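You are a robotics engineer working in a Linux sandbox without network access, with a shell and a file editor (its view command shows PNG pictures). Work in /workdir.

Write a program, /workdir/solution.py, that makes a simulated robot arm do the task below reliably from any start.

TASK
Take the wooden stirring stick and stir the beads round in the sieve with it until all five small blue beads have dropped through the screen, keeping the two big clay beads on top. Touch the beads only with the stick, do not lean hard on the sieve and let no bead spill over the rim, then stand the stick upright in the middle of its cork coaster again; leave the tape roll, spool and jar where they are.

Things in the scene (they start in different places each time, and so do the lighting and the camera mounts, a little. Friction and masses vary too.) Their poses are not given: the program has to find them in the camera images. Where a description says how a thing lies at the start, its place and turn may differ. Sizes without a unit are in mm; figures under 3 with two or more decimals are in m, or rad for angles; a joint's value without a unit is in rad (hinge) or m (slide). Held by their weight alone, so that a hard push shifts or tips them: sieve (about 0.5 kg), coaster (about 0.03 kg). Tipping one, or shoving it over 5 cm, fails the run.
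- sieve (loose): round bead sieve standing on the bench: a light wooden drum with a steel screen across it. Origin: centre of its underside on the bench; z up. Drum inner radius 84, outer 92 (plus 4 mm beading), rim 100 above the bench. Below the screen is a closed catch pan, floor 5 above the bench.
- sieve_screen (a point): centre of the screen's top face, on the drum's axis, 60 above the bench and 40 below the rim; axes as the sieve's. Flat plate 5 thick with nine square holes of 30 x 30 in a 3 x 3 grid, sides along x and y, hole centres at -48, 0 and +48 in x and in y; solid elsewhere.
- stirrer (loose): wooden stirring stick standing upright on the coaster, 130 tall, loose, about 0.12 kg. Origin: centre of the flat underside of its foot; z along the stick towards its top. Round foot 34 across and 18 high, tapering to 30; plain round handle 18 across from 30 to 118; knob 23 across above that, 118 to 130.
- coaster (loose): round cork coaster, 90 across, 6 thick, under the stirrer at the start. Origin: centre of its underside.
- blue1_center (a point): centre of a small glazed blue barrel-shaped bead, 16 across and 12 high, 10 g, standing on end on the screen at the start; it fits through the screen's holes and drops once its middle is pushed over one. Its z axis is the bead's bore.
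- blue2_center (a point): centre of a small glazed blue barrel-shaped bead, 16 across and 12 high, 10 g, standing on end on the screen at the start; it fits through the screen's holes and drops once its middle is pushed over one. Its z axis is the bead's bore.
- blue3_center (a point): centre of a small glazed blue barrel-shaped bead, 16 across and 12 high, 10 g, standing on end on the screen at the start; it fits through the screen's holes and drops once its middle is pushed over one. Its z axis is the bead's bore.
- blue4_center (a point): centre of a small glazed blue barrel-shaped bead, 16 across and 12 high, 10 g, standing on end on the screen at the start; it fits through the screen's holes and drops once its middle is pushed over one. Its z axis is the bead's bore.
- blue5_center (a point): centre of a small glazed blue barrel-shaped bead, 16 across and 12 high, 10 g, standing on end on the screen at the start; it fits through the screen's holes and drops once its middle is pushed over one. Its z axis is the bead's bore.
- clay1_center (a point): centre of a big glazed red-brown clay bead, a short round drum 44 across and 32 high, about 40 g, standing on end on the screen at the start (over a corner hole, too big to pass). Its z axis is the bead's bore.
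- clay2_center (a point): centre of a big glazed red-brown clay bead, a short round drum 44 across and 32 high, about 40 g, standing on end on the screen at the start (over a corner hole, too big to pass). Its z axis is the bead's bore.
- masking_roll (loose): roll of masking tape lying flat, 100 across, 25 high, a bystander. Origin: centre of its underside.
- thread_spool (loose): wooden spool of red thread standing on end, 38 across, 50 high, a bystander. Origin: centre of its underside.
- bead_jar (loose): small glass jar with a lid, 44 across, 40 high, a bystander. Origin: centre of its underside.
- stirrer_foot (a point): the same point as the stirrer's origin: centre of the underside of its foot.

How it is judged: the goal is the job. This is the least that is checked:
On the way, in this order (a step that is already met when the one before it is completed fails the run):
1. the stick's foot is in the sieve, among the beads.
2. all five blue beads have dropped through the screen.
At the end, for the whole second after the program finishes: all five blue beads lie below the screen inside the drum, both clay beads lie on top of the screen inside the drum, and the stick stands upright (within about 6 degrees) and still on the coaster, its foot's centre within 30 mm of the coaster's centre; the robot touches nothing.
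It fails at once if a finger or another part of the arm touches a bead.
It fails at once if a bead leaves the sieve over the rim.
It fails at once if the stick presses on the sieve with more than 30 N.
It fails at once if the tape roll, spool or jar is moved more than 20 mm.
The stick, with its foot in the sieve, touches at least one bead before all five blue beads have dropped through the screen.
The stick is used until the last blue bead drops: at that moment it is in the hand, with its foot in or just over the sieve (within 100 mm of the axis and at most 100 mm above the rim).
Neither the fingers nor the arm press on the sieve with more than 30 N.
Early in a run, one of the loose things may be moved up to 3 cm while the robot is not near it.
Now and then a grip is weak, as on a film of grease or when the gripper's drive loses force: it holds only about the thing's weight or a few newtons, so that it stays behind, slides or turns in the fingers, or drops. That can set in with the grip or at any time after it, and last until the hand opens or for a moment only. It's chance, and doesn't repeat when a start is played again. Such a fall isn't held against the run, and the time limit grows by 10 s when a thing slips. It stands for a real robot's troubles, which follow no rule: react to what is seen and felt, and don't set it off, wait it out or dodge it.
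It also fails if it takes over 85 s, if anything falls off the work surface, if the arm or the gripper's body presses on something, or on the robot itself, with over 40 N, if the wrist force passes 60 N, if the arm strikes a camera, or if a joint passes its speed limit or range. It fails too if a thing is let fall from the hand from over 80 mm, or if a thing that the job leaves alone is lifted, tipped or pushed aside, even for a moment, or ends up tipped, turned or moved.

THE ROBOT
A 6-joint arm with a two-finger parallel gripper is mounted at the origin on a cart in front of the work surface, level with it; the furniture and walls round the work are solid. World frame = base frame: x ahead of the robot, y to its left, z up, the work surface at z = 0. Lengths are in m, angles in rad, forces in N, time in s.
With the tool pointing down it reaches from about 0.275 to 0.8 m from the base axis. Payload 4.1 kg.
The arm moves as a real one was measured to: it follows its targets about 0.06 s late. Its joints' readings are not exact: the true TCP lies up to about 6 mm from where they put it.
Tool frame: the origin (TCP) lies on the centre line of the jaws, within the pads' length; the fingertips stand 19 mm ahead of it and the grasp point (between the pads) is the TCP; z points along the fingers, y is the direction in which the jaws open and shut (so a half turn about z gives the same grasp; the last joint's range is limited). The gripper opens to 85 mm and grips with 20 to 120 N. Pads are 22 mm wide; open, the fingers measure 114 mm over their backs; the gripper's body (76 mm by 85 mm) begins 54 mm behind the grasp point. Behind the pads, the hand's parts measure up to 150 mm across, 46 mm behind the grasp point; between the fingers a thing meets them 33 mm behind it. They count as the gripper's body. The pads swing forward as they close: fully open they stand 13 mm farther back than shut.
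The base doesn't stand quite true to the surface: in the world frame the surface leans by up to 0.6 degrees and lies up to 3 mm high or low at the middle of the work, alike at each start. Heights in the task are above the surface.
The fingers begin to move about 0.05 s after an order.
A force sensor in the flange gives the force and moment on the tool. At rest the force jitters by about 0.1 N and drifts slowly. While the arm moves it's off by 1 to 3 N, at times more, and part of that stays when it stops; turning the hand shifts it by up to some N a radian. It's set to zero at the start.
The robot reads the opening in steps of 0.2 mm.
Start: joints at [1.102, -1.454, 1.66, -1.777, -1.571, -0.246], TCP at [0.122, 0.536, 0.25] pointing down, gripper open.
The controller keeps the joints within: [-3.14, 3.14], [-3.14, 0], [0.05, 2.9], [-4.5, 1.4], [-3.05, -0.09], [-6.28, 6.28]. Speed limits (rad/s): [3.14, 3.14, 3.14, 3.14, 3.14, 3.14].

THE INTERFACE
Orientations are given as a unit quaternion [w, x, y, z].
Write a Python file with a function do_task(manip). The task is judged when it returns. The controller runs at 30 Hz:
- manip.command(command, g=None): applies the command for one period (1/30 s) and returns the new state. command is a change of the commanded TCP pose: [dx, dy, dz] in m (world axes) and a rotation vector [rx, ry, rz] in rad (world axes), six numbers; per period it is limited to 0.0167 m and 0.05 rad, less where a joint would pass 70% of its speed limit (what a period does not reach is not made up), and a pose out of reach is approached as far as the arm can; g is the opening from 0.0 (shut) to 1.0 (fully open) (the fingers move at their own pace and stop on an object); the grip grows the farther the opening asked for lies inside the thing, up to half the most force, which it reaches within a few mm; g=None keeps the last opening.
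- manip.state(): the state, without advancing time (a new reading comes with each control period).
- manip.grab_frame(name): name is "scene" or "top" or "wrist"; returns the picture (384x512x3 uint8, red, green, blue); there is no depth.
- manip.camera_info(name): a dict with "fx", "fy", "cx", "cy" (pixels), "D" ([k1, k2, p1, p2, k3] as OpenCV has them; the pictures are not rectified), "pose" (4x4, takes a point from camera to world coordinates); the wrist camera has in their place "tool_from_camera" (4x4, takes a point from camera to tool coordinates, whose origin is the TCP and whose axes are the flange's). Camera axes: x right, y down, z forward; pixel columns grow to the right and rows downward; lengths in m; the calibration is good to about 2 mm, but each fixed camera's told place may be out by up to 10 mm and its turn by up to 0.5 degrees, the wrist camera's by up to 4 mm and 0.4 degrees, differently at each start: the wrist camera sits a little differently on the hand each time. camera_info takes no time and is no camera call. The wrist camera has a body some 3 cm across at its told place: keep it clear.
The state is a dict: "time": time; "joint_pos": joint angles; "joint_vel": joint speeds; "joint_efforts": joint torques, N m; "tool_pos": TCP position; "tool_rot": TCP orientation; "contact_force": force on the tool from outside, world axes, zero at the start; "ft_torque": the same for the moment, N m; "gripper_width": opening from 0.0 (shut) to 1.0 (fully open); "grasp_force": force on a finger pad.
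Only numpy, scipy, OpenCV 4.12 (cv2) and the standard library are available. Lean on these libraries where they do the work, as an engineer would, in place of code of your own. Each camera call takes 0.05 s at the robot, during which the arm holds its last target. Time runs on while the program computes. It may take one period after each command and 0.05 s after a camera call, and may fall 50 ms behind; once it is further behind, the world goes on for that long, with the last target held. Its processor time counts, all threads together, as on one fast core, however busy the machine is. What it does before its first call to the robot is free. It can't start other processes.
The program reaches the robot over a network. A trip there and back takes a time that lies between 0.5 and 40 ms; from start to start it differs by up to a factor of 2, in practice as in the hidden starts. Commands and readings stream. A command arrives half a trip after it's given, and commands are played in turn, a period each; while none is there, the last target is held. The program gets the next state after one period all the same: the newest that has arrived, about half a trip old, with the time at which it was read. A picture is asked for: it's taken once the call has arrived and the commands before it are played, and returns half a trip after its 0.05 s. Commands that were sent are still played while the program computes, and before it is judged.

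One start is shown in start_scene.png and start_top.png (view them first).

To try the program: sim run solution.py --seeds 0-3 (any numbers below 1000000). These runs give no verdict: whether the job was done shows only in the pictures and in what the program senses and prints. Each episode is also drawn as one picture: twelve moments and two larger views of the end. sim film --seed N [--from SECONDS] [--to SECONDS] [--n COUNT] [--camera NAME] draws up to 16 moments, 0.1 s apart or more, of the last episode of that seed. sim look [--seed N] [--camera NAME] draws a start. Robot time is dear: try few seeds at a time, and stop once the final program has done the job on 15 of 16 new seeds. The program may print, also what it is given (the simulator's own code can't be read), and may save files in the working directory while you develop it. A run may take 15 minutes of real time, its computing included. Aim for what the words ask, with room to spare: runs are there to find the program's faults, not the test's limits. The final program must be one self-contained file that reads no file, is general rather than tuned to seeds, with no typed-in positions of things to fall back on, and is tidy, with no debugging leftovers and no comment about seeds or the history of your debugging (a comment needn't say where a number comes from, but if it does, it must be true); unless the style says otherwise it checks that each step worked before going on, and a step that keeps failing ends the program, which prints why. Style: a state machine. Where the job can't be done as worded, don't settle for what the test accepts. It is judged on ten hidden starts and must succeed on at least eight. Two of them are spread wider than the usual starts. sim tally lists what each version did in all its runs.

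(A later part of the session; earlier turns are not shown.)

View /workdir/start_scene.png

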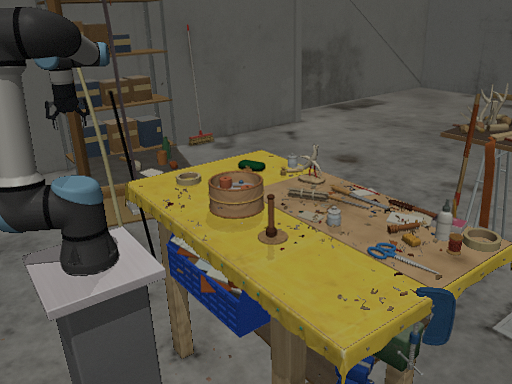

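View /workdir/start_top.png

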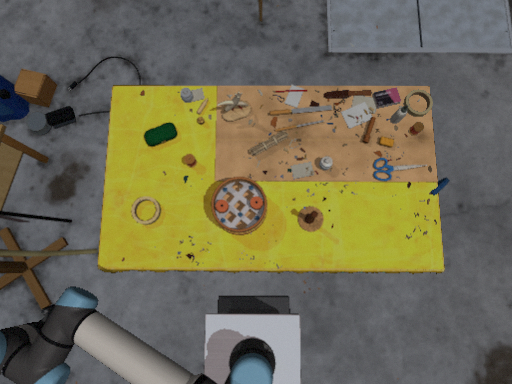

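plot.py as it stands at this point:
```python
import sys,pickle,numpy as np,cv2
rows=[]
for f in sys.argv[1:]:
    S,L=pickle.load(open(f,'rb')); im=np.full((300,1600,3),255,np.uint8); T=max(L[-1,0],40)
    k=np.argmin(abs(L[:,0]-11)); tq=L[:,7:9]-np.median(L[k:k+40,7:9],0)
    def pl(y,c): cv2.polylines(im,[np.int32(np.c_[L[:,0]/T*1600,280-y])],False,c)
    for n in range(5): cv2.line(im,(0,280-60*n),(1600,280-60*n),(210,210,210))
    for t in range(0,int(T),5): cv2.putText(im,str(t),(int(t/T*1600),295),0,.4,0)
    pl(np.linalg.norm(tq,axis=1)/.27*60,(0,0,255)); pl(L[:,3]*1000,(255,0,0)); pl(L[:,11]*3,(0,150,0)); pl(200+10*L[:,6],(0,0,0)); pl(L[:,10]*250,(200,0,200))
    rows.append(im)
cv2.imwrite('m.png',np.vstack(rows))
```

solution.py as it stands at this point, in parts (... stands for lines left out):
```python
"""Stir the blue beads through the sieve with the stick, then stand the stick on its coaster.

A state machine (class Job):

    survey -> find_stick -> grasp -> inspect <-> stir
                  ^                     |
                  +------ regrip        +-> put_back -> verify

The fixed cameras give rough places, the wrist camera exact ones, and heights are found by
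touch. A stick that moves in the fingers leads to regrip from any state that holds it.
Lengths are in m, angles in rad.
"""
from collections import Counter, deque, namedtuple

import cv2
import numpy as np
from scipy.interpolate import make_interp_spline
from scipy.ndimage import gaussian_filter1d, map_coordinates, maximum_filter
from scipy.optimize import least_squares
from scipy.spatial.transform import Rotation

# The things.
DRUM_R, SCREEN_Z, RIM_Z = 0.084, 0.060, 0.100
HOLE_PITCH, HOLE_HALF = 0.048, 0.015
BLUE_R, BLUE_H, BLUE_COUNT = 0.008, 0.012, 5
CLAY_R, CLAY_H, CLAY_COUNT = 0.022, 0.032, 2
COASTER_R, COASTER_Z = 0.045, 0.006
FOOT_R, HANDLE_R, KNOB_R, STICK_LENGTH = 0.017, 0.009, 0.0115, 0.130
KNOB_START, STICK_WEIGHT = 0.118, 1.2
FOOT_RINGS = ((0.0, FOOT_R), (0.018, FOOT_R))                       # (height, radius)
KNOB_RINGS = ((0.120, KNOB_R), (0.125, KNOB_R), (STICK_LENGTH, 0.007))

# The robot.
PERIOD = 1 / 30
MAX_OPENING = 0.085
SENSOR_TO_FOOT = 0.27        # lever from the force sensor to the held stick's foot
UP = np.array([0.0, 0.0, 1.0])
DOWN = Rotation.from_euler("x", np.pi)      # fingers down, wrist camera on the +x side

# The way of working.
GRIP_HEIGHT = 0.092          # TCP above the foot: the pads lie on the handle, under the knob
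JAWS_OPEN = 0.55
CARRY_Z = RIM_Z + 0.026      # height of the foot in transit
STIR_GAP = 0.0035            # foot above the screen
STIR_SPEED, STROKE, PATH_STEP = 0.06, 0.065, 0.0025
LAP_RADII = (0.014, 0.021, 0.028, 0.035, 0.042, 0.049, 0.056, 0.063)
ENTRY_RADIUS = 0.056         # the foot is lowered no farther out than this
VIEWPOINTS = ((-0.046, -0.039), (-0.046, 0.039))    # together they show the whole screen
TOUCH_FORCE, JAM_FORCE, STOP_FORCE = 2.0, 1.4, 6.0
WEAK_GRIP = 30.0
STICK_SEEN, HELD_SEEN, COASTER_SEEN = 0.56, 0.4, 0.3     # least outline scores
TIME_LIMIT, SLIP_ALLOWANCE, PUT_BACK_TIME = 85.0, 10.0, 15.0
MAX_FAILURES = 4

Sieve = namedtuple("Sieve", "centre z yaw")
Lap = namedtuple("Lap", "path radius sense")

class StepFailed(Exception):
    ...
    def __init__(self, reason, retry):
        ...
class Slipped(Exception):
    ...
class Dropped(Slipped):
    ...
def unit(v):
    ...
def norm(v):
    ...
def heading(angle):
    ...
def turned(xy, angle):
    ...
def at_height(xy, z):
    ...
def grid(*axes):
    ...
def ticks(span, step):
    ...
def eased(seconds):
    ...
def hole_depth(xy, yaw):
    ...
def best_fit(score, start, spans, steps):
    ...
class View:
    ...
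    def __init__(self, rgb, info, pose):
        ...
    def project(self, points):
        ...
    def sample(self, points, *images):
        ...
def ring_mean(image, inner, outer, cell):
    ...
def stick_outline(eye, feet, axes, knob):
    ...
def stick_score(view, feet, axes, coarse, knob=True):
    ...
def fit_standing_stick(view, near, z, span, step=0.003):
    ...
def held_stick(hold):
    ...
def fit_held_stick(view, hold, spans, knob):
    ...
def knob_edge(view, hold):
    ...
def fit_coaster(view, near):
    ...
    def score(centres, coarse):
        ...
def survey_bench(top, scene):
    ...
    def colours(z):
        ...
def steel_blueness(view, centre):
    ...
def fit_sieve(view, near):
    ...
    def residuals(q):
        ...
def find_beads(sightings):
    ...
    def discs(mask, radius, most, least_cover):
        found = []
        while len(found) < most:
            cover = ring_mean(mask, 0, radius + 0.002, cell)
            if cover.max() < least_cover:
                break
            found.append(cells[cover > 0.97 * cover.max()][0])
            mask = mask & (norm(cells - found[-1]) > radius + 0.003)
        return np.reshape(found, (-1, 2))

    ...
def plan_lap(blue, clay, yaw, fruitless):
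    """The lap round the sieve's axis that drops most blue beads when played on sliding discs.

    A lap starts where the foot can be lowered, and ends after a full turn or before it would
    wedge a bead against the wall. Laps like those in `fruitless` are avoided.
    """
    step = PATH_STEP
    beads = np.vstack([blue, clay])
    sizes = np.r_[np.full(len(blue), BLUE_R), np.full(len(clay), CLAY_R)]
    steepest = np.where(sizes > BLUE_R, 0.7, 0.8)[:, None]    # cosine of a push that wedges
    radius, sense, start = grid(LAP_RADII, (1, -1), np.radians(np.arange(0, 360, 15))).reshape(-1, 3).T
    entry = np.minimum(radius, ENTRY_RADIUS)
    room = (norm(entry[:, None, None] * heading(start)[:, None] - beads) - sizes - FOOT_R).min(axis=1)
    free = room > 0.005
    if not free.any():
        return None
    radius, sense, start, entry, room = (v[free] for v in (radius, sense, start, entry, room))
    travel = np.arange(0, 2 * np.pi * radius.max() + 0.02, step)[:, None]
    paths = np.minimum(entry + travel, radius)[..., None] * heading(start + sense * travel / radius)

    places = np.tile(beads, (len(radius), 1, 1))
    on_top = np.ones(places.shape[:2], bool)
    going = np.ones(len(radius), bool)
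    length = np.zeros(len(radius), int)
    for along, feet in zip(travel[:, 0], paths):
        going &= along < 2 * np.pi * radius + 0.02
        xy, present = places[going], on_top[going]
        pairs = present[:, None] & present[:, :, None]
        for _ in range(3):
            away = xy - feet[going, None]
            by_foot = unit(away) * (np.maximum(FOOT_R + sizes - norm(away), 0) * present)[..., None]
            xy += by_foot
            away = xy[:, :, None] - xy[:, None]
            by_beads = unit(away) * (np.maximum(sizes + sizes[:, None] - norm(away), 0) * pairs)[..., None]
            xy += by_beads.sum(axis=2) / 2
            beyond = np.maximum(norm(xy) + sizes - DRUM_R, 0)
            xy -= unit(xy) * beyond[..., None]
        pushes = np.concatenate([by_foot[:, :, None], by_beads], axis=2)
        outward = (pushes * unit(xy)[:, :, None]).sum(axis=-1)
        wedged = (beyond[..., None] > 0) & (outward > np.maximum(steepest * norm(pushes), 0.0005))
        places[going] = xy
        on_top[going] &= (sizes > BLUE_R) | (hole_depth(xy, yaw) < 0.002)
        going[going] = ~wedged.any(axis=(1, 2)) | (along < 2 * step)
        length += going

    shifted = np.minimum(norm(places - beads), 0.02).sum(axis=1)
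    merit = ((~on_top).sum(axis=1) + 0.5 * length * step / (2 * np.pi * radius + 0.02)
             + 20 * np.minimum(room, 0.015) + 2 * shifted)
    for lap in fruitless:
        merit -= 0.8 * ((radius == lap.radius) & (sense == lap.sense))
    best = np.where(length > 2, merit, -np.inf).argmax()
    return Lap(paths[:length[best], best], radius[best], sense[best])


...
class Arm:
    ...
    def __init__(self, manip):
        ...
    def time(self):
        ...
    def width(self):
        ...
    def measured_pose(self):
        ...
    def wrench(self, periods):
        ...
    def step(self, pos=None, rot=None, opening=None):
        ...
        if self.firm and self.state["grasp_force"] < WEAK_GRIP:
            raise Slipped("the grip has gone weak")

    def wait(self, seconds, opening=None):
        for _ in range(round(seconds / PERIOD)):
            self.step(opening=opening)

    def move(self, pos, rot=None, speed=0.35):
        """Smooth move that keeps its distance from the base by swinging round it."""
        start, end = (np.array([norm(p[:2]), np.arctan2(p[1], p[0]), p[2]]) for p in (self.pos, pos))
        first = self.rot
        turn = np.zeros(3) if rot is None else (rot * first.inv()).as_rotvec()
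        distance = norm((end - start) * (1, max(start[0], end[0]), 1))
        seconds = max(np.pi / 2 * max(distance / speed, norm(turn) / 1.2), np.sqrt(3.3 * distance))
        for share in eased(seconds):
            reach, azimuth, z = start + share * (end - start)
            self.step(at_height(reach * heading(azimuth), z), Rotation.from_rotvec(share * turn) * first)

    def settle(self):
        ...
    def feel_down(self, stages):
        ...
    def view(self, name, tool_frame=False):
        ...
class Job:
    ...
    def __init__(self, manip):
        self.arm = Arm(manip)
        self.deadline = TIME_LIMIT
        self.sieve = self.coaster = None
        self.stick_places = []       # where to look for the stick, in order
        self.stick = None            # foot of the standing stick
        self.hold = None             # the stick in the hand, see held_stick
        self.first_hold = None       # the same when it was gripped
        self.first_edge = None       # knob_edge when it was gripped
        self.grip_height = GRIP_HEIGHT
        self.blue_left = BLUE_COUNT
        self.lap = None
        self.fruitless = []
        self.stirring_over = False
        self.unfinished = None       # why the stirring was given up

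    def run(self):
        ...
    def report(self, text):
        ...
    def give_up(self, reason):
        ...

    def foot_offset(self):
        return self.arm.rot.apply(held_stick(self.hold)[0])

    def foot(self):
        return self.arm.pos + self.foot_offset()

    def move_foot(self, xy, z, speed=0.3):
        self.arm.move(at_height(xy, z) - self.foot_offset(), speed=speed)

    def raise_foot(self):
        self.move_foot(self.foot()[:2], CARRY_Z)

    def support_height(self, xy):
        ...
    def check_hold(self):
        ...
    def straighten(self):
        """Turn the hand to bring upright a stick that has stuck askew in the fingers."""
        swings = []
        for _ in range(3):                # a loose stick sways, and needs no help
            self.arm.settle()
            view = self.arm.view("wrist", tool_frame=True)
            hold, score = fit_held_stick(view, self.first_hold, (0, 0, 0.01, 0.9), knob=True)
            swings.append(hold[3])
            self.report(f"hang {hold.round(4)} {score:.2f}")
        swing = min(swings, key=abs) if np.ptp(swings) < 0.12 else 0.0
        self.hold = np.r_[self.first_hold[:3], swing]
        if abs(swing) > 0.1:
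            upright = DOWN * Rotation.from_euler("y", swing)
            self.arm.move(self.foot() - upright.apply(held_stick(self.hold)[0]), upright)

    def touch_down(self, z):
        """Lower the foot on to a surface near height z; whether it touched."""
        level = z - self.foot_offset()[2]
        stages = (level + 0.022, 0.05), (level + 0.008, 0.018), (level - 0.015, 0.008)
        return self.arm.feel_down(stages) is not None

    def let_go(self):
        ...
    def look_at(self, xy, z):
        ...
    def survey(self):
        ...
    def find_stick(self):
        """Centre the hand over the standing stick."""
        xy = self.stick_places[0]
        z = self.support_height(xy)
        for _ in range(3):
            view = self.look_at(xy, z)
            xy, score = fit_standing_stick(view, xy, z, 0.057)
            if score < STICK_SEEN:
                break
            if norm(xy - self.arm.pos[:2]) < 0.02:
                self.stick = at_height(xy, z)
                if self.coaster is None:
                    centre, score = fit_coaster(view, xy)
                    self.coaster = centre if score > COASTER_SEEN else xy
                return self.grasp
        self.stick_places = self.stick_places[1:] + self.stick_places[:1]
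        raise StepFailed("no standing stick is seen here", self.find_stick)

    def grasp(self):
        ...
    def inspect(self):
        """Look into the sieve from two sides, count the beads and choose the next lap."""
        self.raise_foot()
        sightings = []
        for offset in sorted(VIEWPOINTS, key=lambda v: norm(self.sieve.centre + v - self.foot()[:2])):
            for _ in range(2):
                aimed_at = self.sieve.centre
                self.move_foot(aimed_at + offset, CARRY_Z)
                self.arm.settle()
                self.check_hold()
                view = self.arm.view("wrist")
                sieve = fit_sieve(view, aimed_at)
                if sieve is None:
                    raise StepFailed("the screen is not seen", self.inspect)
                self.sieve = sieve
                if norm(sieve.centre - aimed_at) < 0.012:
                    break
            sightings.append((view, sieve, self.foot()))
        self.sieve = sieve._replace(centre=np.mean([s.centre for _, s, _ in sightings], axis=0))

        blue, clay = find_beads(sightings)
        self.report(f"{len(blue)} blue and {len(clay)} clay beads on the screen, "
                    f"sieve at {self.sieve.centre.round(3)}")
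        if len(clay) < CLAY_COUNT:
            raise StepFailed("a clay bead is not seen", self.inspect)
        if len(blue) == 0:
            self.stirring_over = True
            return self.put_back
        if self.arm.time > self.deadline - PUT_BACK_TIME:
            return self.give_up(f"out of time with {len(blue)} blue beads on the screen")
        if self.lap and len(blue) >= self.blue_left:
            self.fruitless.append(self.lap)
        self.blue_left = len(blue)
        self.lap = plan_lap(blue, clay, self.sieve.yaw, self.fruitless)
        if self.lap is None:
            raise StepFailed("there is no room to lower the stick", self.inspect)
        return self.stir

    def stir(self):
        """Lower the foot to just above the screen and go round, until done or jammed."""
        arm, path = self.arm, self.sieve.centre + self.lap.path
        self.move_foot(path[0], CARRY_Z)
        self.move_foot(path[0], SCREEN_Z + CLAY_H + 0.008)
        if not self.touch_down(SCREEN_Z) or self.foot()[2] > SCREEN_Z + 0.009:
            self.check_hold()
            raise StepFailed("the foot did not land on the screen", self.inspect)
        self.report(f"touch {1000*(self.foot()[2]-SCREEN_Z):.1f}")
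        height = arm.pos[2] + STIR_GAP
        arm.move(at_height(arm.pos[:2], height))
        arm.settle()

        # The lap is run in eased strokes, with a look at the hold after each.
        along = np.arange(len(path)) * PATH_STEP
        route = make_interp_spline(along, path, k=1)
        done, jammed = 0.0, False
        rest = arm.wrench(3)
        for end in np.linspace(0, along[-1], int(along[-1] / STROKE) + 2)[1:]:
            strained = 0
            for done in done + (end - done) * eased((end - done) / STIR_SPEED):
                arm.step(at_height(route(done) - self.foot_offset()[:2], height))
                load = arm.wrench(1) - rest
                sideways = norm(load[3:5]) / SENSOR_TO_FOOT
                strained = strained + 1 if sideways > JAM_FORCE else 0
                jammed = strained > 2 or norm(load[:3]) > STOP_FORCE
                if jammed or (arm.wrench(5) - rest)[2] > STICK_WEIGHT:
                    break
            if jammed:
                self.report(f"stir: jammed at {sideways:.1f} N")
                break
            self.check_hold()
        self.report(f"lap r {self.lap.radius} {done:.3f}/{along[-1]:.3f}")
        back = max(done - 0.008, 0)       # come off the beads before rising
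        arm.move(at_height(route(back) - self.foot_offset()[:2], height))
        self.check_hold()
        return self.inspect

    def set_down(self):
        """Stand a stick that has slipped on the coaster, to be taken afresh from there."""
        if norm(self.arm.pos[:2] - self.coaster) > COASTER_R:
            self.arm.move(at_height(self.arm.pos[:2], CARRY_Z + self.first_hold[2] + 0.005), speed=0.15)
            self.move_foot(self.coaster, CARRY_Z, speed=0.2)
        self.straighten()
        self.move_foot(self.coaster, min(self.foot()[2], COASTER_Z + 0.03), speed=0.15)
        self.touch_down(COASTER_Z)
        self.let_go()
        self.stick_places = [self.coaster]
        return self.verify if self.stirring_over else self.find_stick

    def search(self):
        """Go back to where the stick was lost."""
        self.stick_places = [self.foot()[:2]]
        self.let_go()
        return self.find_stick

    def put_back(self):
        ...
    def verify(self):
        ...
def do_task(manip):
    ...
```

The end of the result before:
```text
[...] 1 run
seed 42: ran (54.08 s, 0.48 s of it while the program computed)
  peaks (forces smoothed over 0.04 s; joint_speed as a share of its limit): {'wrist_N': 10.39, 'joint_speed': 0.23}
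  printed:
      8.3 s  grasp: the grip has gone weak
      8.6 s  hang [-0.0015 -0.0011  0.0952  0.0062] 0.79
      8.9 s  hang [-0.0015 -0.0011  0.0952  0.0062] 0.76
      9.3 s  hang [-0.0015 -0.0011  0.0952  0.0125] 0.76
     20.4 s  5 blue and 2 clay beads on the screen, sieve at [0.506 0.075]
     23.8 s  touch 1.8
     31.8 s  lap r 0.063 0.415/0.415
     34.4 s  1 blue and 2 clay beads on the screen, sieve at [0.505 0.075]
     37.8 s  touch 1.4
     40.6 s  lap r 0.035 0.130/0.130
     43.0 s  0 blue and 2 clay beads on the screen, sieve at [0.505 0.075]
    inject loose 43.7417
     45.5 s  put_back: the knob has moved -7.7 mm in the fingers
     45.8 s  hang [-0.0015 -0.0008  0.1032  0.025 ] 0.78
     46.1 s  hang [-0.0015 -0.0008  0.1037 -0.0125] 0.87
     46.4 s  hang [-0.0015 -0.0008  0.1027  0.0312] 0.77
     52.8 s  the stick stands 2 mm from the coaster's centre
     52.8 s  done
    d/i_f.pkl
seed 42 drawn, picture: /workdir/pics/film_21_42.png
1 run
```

```bash
cd /workdir; python3 plot.py d/i_d.pkl d/i_e.pkl d/i_f.pkl; python3 -c "
import pickle,numpy as np,cv2
np.set_printoptions(precision=3,suppress=True,linewidth=200)
for f in 'ef':
  S,L=pickle.load(open(f'd/i_{f}.pkl','rb')); print(L[(L[:,0]>7.4)&(L[:,0]<9)][::3][:,[0,3,6,10,11]])
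S,L=pickle.load(open('d/i_d.pkl','rb')); print(L[(L[:,0]>17.3)&(L[:,0]<21)][::3][:,[0,3,6,10,11]]); ims=[s['rgb'][...,::-1] for s in S if 14<s['st']['time']<33.4]; print([s['st']['time'] for s in S])
ims=ims[:5]+ims[-1:]
cv2.imwrite('m2.png',np.vstack([np.hstack(ims[i:i+3]) for i in range(0,6,3)]))
"; sim film --seed 40 --from 26 --to 33 --n 12 --camera wrist
```

View /workdir/m.png

View /workdir/m2.png

```text
[[ 7.417  0.098  0.277  0.248  0.   ]
 [ 7.517  0.098  1.547  0.197 58.056]
 [ 7.617  0.098  1.279  0.197 58.061]
 [ 7.717  0.098  1.393  0.197 58.065]
 [ 7.817  0.098  1.311  0.197 58.066]
 [ 7.917  0.098  1.386  0.197 58.066]
 [ 8.1    0.098 -0.842  0.197 58.133]
 [ 8.2    0.102 -1.507  0.197 58.147]
 [ 8.3    0.111  0.316  0.197 58.144]
 [ 8.4    0.113 -1.063  0.197 58.145]
 [ 8.583  0.113 -1.004  0.197 58.146]
 [ 8.683  0.115 -3.207  0.197 58.152]
 [ 8.783  0.128 -1.655  0.197 58.126]
 [ 8.883  0.152 -2.03   0.208  9.665]
 [ 8.983  0.166  0.698  0.208  7.513]]
[[ 7.433  0.098  0.33   0.248  0.046]
 [ 7.533  0.098  1.842  0.199 58.097]
 [ 7.633  0.098  1.796  0.199 58.102]
 [ 7.733  0.098  1.655  0.199 58.104]
 [ 7.833  0.098  1.594  0.199 58.106]
 [ 7.933  0.098  1.62   0.199 58.108]
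 [ 8.117  0.098 -0.545  0.199 58.168]
 [ 8.217  0.102 -2.75   0.199 58.193]
 [ 8.317  0.111  0.343  0.204 24.166]
 [ 8.417  0.113 -1.262  0.21   7.017]
 [ 8.517  0.113 -1.392  0.21   6.783]
 [ 8.7    0.113 -1.188  0.21   6.769]
 [ 8.8    0.113 -1.278  0.21   6.769]
 [ 8.983  0.113 -1.279  0.199 58.349]]
[[17.333  0.154 -1.16   0.197 59.319]
 [17.433  0.153 -0.916  0.197 59.319]
 [17.533  0.153 -0.867  0.197 59.319]
 [17.633  0.152 -1.189  0.202 26.291]
 [17.733  0.151  0.066  0.233  0.   ]
 [17.833  0.15   0.236  0.233  0.   ]
 [17.933  0.15   0.368  0.233  0.   ]
 [18.033  0.149  0.147  0.233  0.   ]
 [18.133  0.148  0.357  0.233  0.   ]
 [18.233  0.147  0.295  0.233  0.   ]
 [18.333  0.146 -0.121  0.233  0.   ]
 [18.433  0.146  0.176  0.233  0.   ]
 [18.533  0.145  0.287  0.233  0.   ]
 [18.633  0.144  0.071  0.233  0.   ]
 [18.733  0.143 -0.08   0.233  0.   ]
 [18.833  0.142  0.348  0.233  0.   ]
 [18.933  0.142  1.894  0.233  0.   ]
 [19.033  0.142 -0.737  0.233  0.   ]
 [19.133  0.144 -0.313  0.233  0.   ]
 [19.233  0.146 -0.008  0.233  0.   ]
 [19.333  0.146 -0.053  0.233  0.   ]
 [19.433  0.146 -0.128  0.233  0.   ]
 [19.533  0.146  0.5    0.233  0.096]
 [19.633  0.146  0.933  0.233  0.491]
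 [19.733  0.146  0.009  0.233  0.265]
 [19.833  0.146 -0.779  0.233  0.321]
 [19.933  0.146 -0.991  0.233  0.252]
 [20.033  0.146  0.105  0.233  2.155]
 [20.133  0.146  1.211  0.233  2.586]
 [20.233  0.146  1.069  0.233  2.29 ]
 [20.333  0.146 -0.033  0.233  0.059]
 [20.525  0.146 -1.42   0.233  0.   ]
 [20.625  0.154 -1.324  0.233  0.   ]
 [20.725  0.173 -0.421  0.233  0.   ]
 [20.825  0.195 -0.462  0.233  0.   ]
 [20.925  0.212  1.626  0.233  0.   ]]
[0.075, 0.1667, 6.1083, 6.8, 9.1917, 9.725, 10.425, 12.3833, 12.475, 13.1167, 13.2083, 14.075, 14.1583, 20.425, 21.85, 25.6167, 25.95, 26.275, 33.3333, 33.725, 34.125, 34.525]
picture: /workdir/pics/part_0_40.png
```

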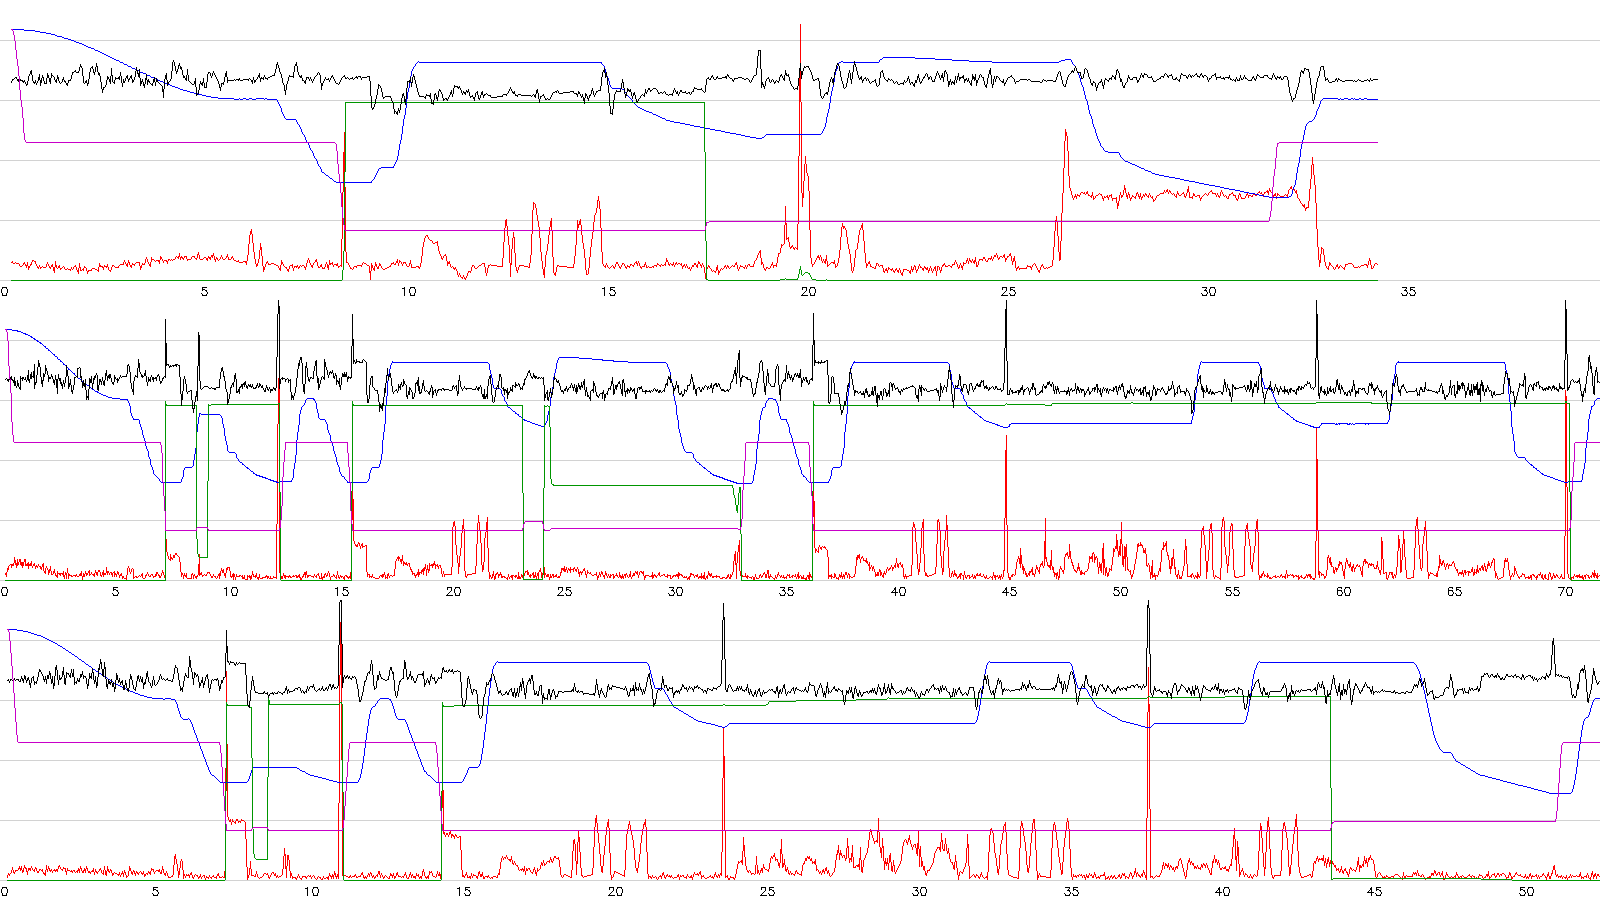

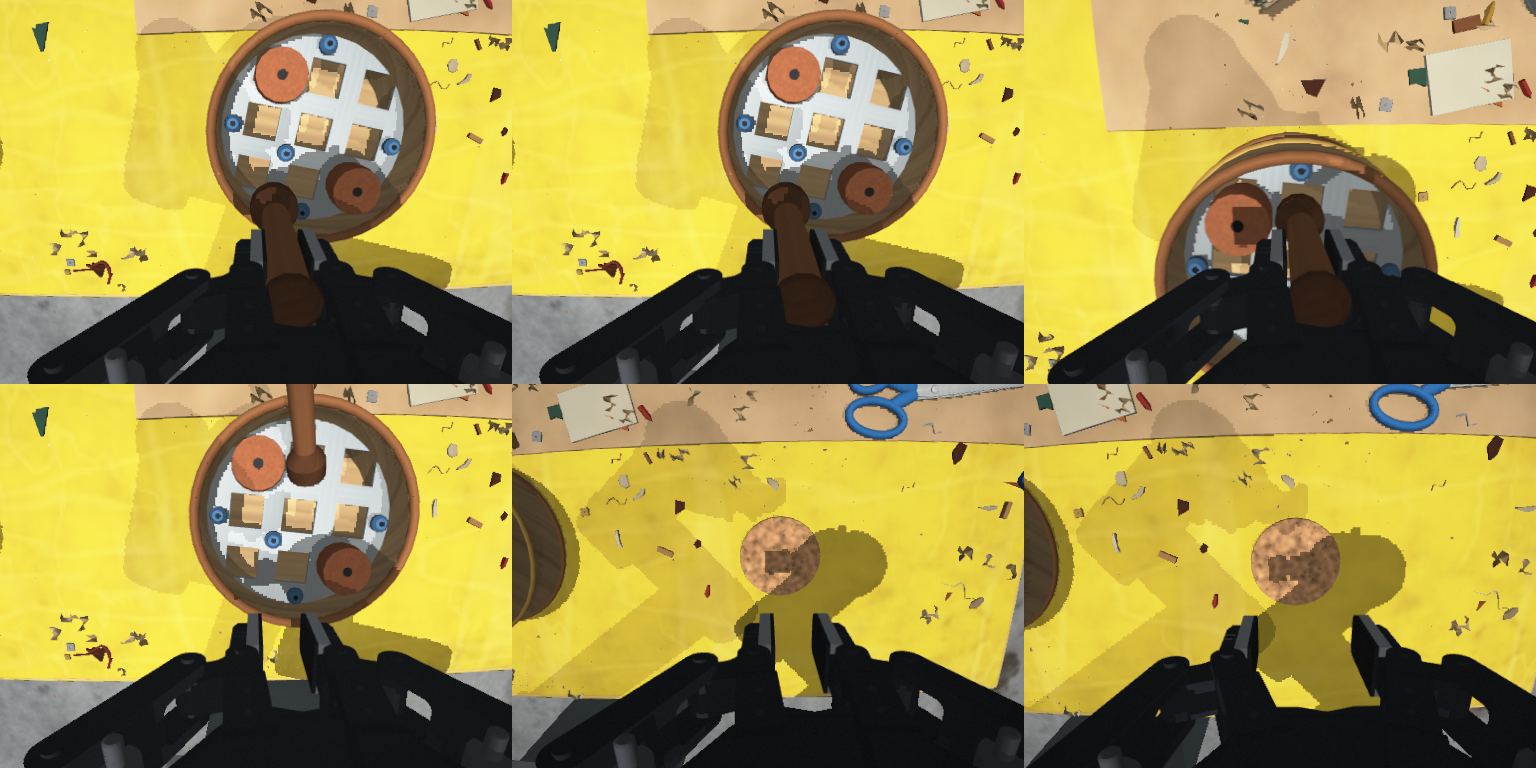

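```bash
cd /workdir; python3 - <<'E'
s=open('solution.py').read()
def rep(a,b):
    global s
    assert s.count(a)>=1,a
    s=s.replace(a,b)
def between(a,b,new):
    global s
    i=s.index(a); j=s.index(b,i); s=s[:i]+new+s[j:]
between('A state machine (class Job)','from collections','''A state machine (class Job):

    survey -> find_stick -> grasp -> inspect -> put_back -> verify
                                      ^   |
                                   stir <- dip

    the grip weakens or the stick shifts:  set_down -> find_stick (or verify, once stirred)
    the hand is empty:                     search   -> find_stick

The fixed cameras give rough places, the wrist camera exact ones, and the heights of the screen
and the coaster are found by touch. A stick that has fallen over is not picked up: the program
stops and says so. Lengths are in m, angles in rad, forces in N.
"""
''')
rep("KNOB_START, STICK_WEIGHT = 0.118, 1.2\n","KNOB_START = 0.118\nSTICK_WEIGHT = 1.2\n")
between("STIR_SPEED, STROKE","LAP_RADII","""STIR_SPEED = 0.06
STROKE = 0.055               # the hold is checked after this much stirring
PATH_STEP = 0.0025
""")
between("TOUCH_FORCE, JAM_FORCE","STICK_SEEN, HELD","""TOUCH_FORCE = 2.0
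JAM_FORCE = 1.4              # sideways on the foot: about what starts to slide the sieve
STOP_FORCE = 6.0
WEAK_GRIP = 30.0             # pad force; a sound grip has about twice this
MAX_SIEVE_SHIFT = 0.035
""")
rep('''            found.append(cells[cover > 0.97 * cover.max()][0])
''','''            peak = cells.reshape(-1, 2)[cover.argmax()]
            plateau = (cover > 0.95 * cover.max()) & (norm(cells - peak) < radius / 2)
            found.append(cells[plateau].mean(axis=0))
''')
rep("free = room > 0.005","free = room > 0.007")
rep("rot=None, speed=0.35","rot=None, speed=0.42")
rep("z, speed=0.3)","z, speed=0.35)")
rep("(level + 0.022, 0.05)","(level + 0.022, 0.035)")
rep('''            hold, score = fit_held_stick(view, self.first_hold, (0, 0, 0.01, 0.9), knob=True)
            swings.append(hold[3])
            self.report(f"hang {hold.round(4)} {score:.2f}")
''','''            hold, score = fit_held_stick(view, self.first_hold, (0, 0, 0.01, 0.9), knob=True)
            swings.append(hold[3] if score > HELD_SEEN else 0.0)
''')
rep("        self.sieve = self.coaster = None\n","        self.sieve = self.coaster = None\n        self.sieve_home = None       # the sieve's centre before any stirring\n")
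rep('''        self.report(f"{len(blue)} blue and {len(clay)} clay beads on the screen, "
                    f"sieve at {self.sieve.centre.round(3)}")
''','''        shift = norm(self.sieve.centre - self.sieve_home)
        self.report(f"{len(blue)} blue and {len(clay)} clay beads on the screen; "
                    f"the sieve has moved {1000 * shift:.0f} mm")
''')
rep('''
        blue, clay = find_beads(sightings)
''','''        if self.lap is None:
            self.sieve_home = self.sieve.centre

        blue, clay = find_beads(sightings)
''')
rep('''        if self.lap and len(blue)''','''        if shift > MAX_SIEVE_SHIFT:
            return self.give_up("stirring keeps shoving the sieve")
        if self.lap and len(blue)''')
rep('''        self.lap = plan_lap(blue, clay, self.sieve.yaw, self.fruitless)
        if self.lap is None:
            raise StepFailed("there is no room to lower the stick", self.inspect)
        return self.stir
''','''        lap = plan_lap(blue, clay, self.sieve.yaw, self.fruitless)
        if lap is None:
            raise StepFailed("there is no room to lower the stick", self.inspect)
        self.lap = lap
        return self.dip
''')
between("    def stir(self):","    def set_down",'''    def dip(self):
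        """Touch the screen at the start of the lap, and rise just clear of it."""
        start = self.sieve.centre + self.lap.path[0]
        self.move_foot(start, CARRY_Z)
        self.move_foot(start, SCREEN_Z + CLAY_H + 0.008)
        landed = self.touch_down(SCREEN_Z) and self.foot()[2] < SCREEN_Z + 0.75 * BLUE_H
        self.arm.move(self.arm.pos + STIR_GAP * UP)
        self.arm.settle()
        self.check_hold()
        if not landed:
            raise StepFailed("the foot did not land on the screen", self.inspect)
        return self.stir

    def stir(self):
        """Go round the lap in eased strokes, until it ends or a bead jams."""
        arm = self.arm
        along = np.arange(len(self.lap.path)) * PATH_STEP
        targets = at_height(self.sieve.centre + self.lap.path - self.foot_offset()[:2], arm.pos[2])
        route = make_interp_spline(along, targets, k=1)
        free_moment = arm.wrench(3)[3:5]
        done, strained, jammed = 0.0, 0, False
        while along[-1] - done > 0.001 and not jammed:
            stroke = (along[-1] - done) / np.ceil((along[-1] - done) / STROKE)
            rest = arm.wrench(5)[:3]
            for done in done + stroke * eased(stroke / STIR_SPEED):
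                arm.step(route(done))
                sideways = norm(arm.wrench(1)[3:5] - free_moment) / SENSOR_TO_FOOT
                strained = strained + 1 if sideways > JAM_FORCE else 0
                jammed = strained > 2 or max(sideways, norm(arm.wrench(1)[:3] - rest)) > STOP_FORCE
                dragging = arm.wrench(5)[2] - rest[2] > 0.7 * STICK_WEIGHT
                if jammed or dragging:
                    break
            if not jammed:
                self.check_hold()
        self.report(f"stirred {np.degrees(done / self.lap.radius):.0f} degrees round at radius "
                    f"{1000 * self.lap.radius:.0f} mm" + (", until a bead jammed" if jammed else ""))
        arm.move(route(max(done - 0.008, 0)))       # come off the beads before rising
        self.check_hold()
        return self.inspect

''')
rep('"""Go back to where the stick was lost."""','"""Look for the stick where it was lost."""')
rep('"no standing stick is seen here"','"the stick is not seen standing; it may have fallen over"')
open('solution.py','w').write(s)
E
awk 'length>105' solution.py; python3 -m pyflakes solution.py 2>&1 | head; sed -n '/^class Job/,$p' solution.py; sim run solution.py --seeds 100-103
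```

```text
            by_beads = unit(away) * (np.maximum(sizes + sizes[:, None] - norm(away), 0) * pairs)[..., None]
class Job:
    """Each state is a method that returns the next state, or None at the end."""

    def __init__(self, manip):
        self.arm = Arm(manip)
        self.deadline = TIME_LIMIT
        self.sieve = self.coaster = None
        self.sieve_home = None       # the sieve's centre before any stirring
        self.stick_places = []       # where to look for the stick, in order
        self.stick = None            # foot of the standing stick
        self.hold = None             # the stick in the hand, see held_stick
        self.first_hold = None       # the same when it was gripped
        self.first_edge = None       # knob_edge when it was gripped
        self.grip_height = GRIP_HEIGHT
        self.blue_left = BLUE_COUNT
        self.lap = None
        self.fruitless = []
        self.stirring_over = False
        self.unfinished = None       # why the stirring was given up

    def run(self):
        state, failures = self.survey, Counter()
        while state:
            name = state.__name__
            try:
                state = state()
            except Slipped as slip:
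                self.report(f"{name}: {slip}")
                self.deadline = TIME_LIMIT + SLIP_ALLOWANCE
                self.arm.firm = False
                state = self.search if isinstance(slip, Dropped) else self.set_down
            except StepFailed as failure:
                self.report(f"{name}: {failure}")
                failures[name] += 1
                state = failure.retry
                if failures[name] >= MAX_FAILURES:
                    state = self.give_up(f"{name} keeps failing: {failure}")
            if state and self.arm.time > self.deadline:
                self.unfinished, state = self.unfinished or "out of time", None
        self.report(f"stopped: {self.unfinished}" if self.unfinished else "done")

    def report(self, text):
        print(f"{self.arm.time:5.1f} s  {text}")

    def give_up(self, reason):
        """End the job, after putting the stick back if it is in the hand."""
        tidy_up = self.arm.holding and not self.stirring_over
        self.unfinished, self.stirring_over = self.unfinished or reason, True
        return self.put_back if tidy_up else None

    # Helpers.

    def foot_offset(self):
        return self.arm.rot.apply(held_stick(self.hold)[0])

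    def foot(self):
        return self.arm.pos + self.foot_offset()

    def move_foot(self, xy, z, speed=0.35):
        self.arm.move(at_height(xy, z) - self.foot_offset(), speed=speed)

    def raise_foot(self):
        self.move_foot(self.foot()[:2], CARRY_Z)

    def support_height(self, xy):
        if norm(xy - self.sieve.centre) < DRUM_R:
            return SCREEN_Z
        return COASTER_Z if self.coaster is None or norm(xy - self.coaster) < COASTER_R else 0.0

    def check_hold(self):
        """Raise Slipped if the stick has slid or swung; follow its slow creep in the fingers."""
        view = self.arm.view("wrist", tool_frame=True)
        shift = knob_edge(view, self.first_hold) - self.first_edge
        if abs(shift) > 0.003:
            raise Slipped(f"the knob has moved {1000 * shift:.1f} mm in the fingers")
        if self.foot()[2] > RIM_Z:        # lower down, the rim or a bead may hide the foot
            hold, score = fit_held_stick(view, self.first_hold, (0, 0, 0, 0.25), knob=False)
            if score < HELD_SEEN or abs(hold[3]) > 0.1:
                raise Slipped("the stick has swung in the fingers")
            self.hold = hold

    def straighten(self):
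        """Turn the hand to bring upright a stick that has stuck askew in the fingers."""
        swings = []
        for _ in range(3):                # a loose stick sways, and needs no help
            self.arm.settle()
            view = self.arm.view("wrist", tool_frame=True)
            hold, score = fit_held_stick(view, self.first_hold, (0, 0, 0.01, 0.9), knob=True)
            swings.append(hold[3] if score > HELD_SEEN else 0.0)
        swing = min(swings, key=abs) if np.ptp(swings) < 0.12 else 0.0
        self.hold = np.r_[self.first_hold[:3], swing]
        if abs(swing) > 0.1:
            upright = DOWN * Rotation.from_euler("y", swing)
            self.arm.move(self.foot() - upright.apply(held_stick(self.hold)[0]), upright)

    def touch_down(self, z):
        """Lower the foot on to a surface near height z; whether it touched."""
        level = z - self.foot_offset()[2]
        stages = (level + 0.022, 0.035), (level + 0.008, 0.018), (level - 0.015, 0.008)
        return self.arm.feel_down(stages) is not None

    def let_go(self):
        """Open the hand and draw it off the top of the stick."""
        self.arm.holding = self.arm.firm = False
        self.arm.wait(0.5, JAWS_OPEN)
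        self.arm.move(self.arm.pos + 0.075 * UP)

    def look_at(self, xy, z):
        """Wrist view, with the empty hand, of a stick that stands at height z."""
        self.arm.step(opening=JAWS_OPEN)
        self.arm.move(at_height(xy, z + STICK_LENGTH + 0.045), DOWN)
        self.arm.settle()
        return self.arm.view("wrist")

    # States.

    def survey(self):
        """Find the sieve and the stick roughly with the fixed cameras."""
        centre, self.stick_places = survey_bench(self.arm.view("top"), self.arm.view("scene"))
        if not self.stick_places:
            self.arm.wait(0.5)
            raise StepFailed("the sieve or the stick is not seen", self.survey)
        self.sieve = Sieve(centre, SCREEN_Z, 0.0)
        return self.find_stick

    def find_stick(self):
        """Centre the hand over the standing stick."""
        xy = self.stick_places[0]
        z = self.support_height(xy)
        for _ in range(3):
            view = self.look_at(xy, z)
            xy, score = fit_standing_stick(view, xy, z, 0.057)
            if score < STICK_SEEN:
                break
            if norm(xy - self.arm.pos[:2]) < 0.02:
                self.stick = at_height(xy, z)
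                if self.coaster is None:
                    centre, score = fit_coaster(view, xy)
                    self.coaster = centre if score > COASTER_SEEN else xy
                return self.grasp
        self.stick_places = self.stick_places[1:] + self.stick_places[:1]
        raise StepFailed("the stick is not seen standing; it may have fallen over", self.find_stick)

    def grasp(self):
        """Grip the handle, measure the hold, and see that the stick comes along."""
        arm = self.arm
        self.stick_places = [self.stick[:2]]
        arm.move(self.stick + (STICK_LENGTH + 0.025) * UP)
        height = self.stick[2] + self.grip_height
        touched = arm.feel_down([(height + 0.012, 0.08), (height, 0.03)])
        if touched is not None and touched > height + 0.005:
            self.let_go()
            raise StepFailed("the hand met something on the way down", self.find_stick)
        arm.wait(0.8, 0.0)
        if abs(arm.width - 2 * HANDLE_R) > 0.003:
            width = arm.width
            if width > 2 * HANDLE_R:
                self.grip_height = max(self.grip_height - 0.004, GRIP_HEIGHT - 0.008)
            self.let_go()
            raise StepFailed(f"the fingers stopped {1000 * width:.0f} mm apart", self.find_stick)
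        view = arm.view("wrist", tool_frame=True)
        length = arm.pos[2] - self.stick[2]
        self.hold, score = fit_held_stick(view, (0, 0, length, 0), (0.009, 0.006, 0, 0), knob=False)
        if score < HELD_SEEN:
            self.let_go()
            raise StepFailed("the stick is not seen in the fingers", self.find_stick)
        self.first_hold, self.first_edge = self.hold, knob_edge(view, self.hold)
        arm.holding = arm.firm = True
        self.move_foot(self.foot()[:2], self.foot()[2] + 0.015)
        arm.wait(0.2)
        self.check_hold()
        self.raise_foot()
        self.check_hold()
        return self.put_back if self.stirring_over else self.inspect

    def inspect(self):
        """Look into the sieve from two sides, count the beads and choose the next lap."""
        self.raise_foot()
        sightings = []
        for offset in sorted(VIEWPOINTS, key=lambda v: norm(self.sieve.centre + v - self.foot()[:2])):
            for _ in range(2):
                aimed_at = self.sieve.centre
                self.move_foot(aimed_at + offset, CARRY_Z)
                self.arm.settle()
                self.check_hold()
                view = self.arm.view("wrist")
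                sieve = fit_sieve(view, aimed_at)
                if sieve is None:
                    raise StepFailed("the screen is not seen", self.inspect)
                self.sieve = sieve
                if norm(sieve.centre - aimed_at) < 0.012:
                    break
            sightings.append((view, sieve, self.foot()))
        self.sieve = sieve._replace(centre=np.mean([s.centre for _, s, _ in sightings], axis=0))
        if self.lap is None:
            self.sieve_home = self.sieve.centre

        blue, clay = find_beads(sightings)
        shift = norm(self.sieve.centre - self.sieve_home)
        self.report(f"{len(blue)} blue and {len(clay)} clay beads on the screen; "
                    f"the sieve has moved {1000 * shift:.0f} mm")
        if len(clay) < CLAY_COUNT:
            raise StepFailed("a clay bead is not seen", self.inspect)
        if len(blue) == 0:
            self.stirring_over = True
            return self.put_back
        if self.arm.time > self.deadline - PUT_BACK_TIME:
            return self.give_up(f"out of time with {len(blue)} blue beads on the screen")
        if shift > MAX_SIEVE_SHIFT:
            return self.give_up("stirring keeps shoving the sieve")
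        if self.lap and len(blue) >= self.blue_left:
            self.fruitless.append(self.lap)
        self.blue_left = len(blue)
        lap = plan_lap(blue, clay, self.sieve.yaw, self.fruitless)
        if lap is None:
            raise StepFailed("there is no room to lower the stick", self.inspect)
        self.lap = lap
        return self.dip

    def dip(self):
        """Touch the screen at the start of the lap, and rise just clear of it."""
        start = self.sieve.centre + self.lap.path[0]
        self.move_foot(start, CARRY_Z)
        self.move_foot(start, SCREEN_Z + CLAY_H + 0.008)
        landed = self.touch_down(SCREEN_Z) and self.foot()[2] < SCREEN_Z + 0.75 * BLUE_H
        self.arm.move(self.arm.pos + STIR_GAP * UP)
        self.arm.settle()
        self.check_hold()
        if not landed:
            raise StepFailed("the foot did not land on the screen", self.inspect)
        return self.stir

    def stir(self):
        """Go round the lap in eased strokes, until it ends or a bead jams."""
        arm = self.arm
        along = np.arange(len(self.lap.path)) * PATH_STEP
        targets = at_height(self.sieve.centre + self.lap.path - self.foot_offset()[:2], arm.pos[2])
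        route = make_interp_spline(along, targets, k=1)
        free_moment = arm.wrench(3)[3:5]
        done, strained, jammed = 0.0, 0, False
        while along[-1] - done > 0.001 and not jammed:
            stroke = (along[-1] - done) / np.ceil((along[-1] - done) / STROKE)
            rest = arm.wrench(5)[:3]
            for done in done + stroke * eased(stroke / STIR_SPEED):
                arm.step(route(done))
                sideways = norm(arm.wrench(1)[3:5] - free_moment) / SENSOR_TO_FOOT
                strained = strained + 1 if sideways > JAM_FORCE else 0
                jammed = strained > 2 or max(sideways, norm(arm.wrench(1)[:3] - rest)) > STOP_FORCE
                dragging = arm.wrench(5)[2] - rest[2] > 0.7 * STICK_WEIGHT
                if jammed or dragging:
                    break
            if not jammed:
                self.check_hold()
        self.report(f"stirred {np.degrees(done / self.lap.radius):.0f} degrees round at radius "
                    f"{1000 * self.lap.radius:.0f} mm" + (", until a bead jammed" if jammed else ""))
        arm.move(route(max(done - 0.008, 0)))       # come off the beads before rising
        self.check_hold()
        return self.inspect

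    def set_down(self):
        """Stand a stick that has slipped on the coaster, to be taken afresh from there."""
        if norm(self.arm.pos[:2] - self.coaster) > COASTER_R:
            self.arm.move(at_height(self.arm.pos[:2], CARRY_Z + self.first_hold[2] + 0.005), speed=0.15)
            self.move_foot(self.coaster, CARRY_Z, speed=0.2)
        self.straighten()
        self.move_foot(self.coaster, min(self.foot()[2], COASTER_Z + 0.03), speed=0.15)
        self.touch_down(COASTER_Z)
        self.let_go()
        self.stick_places = [self.coaster]
        return self.verify if self.stirring_over else self.find_stick

    def search(self):
        """Look for the stick where it was lost."""
        self.stick_places = [self.foot()[:2]]
        self.let_go()
        return self.find_stick

    def put_back(self):
        """Find the coaster afresh and stand the stick in its middle."""
        self.raise_foot()
        self.move_foot(self.coaster - (0.03, 0), CARRY_Z)
        self.arm.settle()
        self.check_hold()
        centre, score = fit_coaster(self.arm.view("wrist"), self.coaster)
        if score < COASTER_SEEN:
            raise StepFailed("the coaster is not seen", self.put_back)
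        self.coaster = centre
        self.move_foot(centre, COASTER_Z + 0.025)
        self.check_hold()
        if not self.touch_down(COASTER_Z):
            self.check_hold()
            raise StepFailed("the foot did not land on the coaster", self.put_back)
        self.arm.wait(0.1)
        self.let_go()
        return self.verify

    def verify(self):
        """See that the stick stands in the middle of the coaster."""
        view = self.look_at(self.coaster, COASTER_Z)
        xy, score = fit_standing_stick(view, self.coaster, COASTER_Z, 0.045)
        centre, _ = fit_coaster(view, self.coaster)
        if score < STICK_SEEN or norm(xy - centre) > 0.012:
            self.stick_places = [xy]
            raise StepFailed("the stick does not stand in the middle of the coaster", self.find_stick)
        self.report(f"the stick stands {1000 * norm(xy - centre):.0f} mm from the coaster's centre")
        return None


def do_task(manip):
    Job(manip).run()
seed 100: ran (39.58 s, 0.48 s of it while the program computed)
  peaks (forces smoothed over 0.04 s; joint_speed as a share of its limit): {'wrist_N': 7.71, 'joint_speed': 0.23}
  printed:
      9.9 s  5 blue and 2 clay beads on the screen; the sieve has moved 0 mm
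     19.7 s  stirred 383 degrees round at radius 49 mm
     22.3 s  1 blue and 2 clay beads on the screen; the sieve has moved 0 mm
     29.0 s  stirred 409 degrees round at radius 21 mm
     31.5 s  0 blue and 2 clay beads on the screen; the sieve has moved 0 mm
     38.3 s  the stick stands 1 mm from the coaster's centre
     38.3 s  done
seed 101: ran (38.19 s, 0.47 s of it while the program computed)
  peaks (forces smoothed over 0.04 s; joint_speed as a share of its limit): {'wrist_N': 9.09, 'joint_speed': 0.22}
  printed:
      8.8 s  5 blue and 2 clay beads on the screen; the sieve has moved 0 mm
     18.9 s  stirred 383 degrees round at radius 49 mm
     21.5 s  1 blue and 2 clay beads on the screen; the sieve has moved 0 mm
     27.6 s  stirred 440 degrees round at radius 14 mm
     30.1 s  0 blue and 2 clay beads on the screen; the sieve has moved 0 mm
     36.9 s  the stick stands 2 mm from the coaster's centre
     36.9 s  done
seed 102: ran (40.55 s, 0.39 s of it while the program computed)
  peaks (forces smoothed over 0.04 s; joint_speed as a share of its limit): {'wrist_N': 9.4, 'joint_speed': 0.24}
  printed:
     10.1 s  5 blue and 2 clay beads on the screen; the sieve has moved 0 mm
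     21.6 s  stirred 377 degrees round at radius 63 mm
     24.1 s  1 blue and 2 clay beads on the screen; the sieve has moved 0 mm
     30.6 s  stirred 225 degrees round at radius 35 mm
     33.0 s  0 blue and 2 clay beads on the screen; the sieve has moved 0 mm
     39.2 s  the stick stands 2 mm from the coaster's centre
     39.2 s  done
seed 103: ran (55.23 s, 0.46 s of it while the program computed)
  peaks (forces smoothed over 0.04 s; joint_speed as a share of its limit): {'wrist_N': 8.73, 'joint_speed': 0.23}
  printed:
      9.9 s  inspect: the grip has gone weak
     24.3 s  5 blue and 2 clay beads on the screen; the sieve has moved 0 mm
     35.9 s  stirred 377 degrees round at radius 63 mm
     38.5 s  1 blue and 2 clay beads on the screen; the sieve has moved 0 mm
     45.3 s  stirred 229 degrees round at radius 35 mm
     47.7 s  0 blue and 2 clay beads on the screen; the sieve has moved 0 mm
     53.9 s  the stick stands 1 mm from the coaster's centre
     53.9 s  done
seed 100 drawn, picture: /workdir/pics/film_25_100.png
seed 101 drawn, picture: /workdir/pics/film_25_101.png
seed 102 drawn, picture: /workdir/pics/film_25_102.png
seed 103 drawn, picture: /workdir/pics/film_25_103.png
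4 run
```

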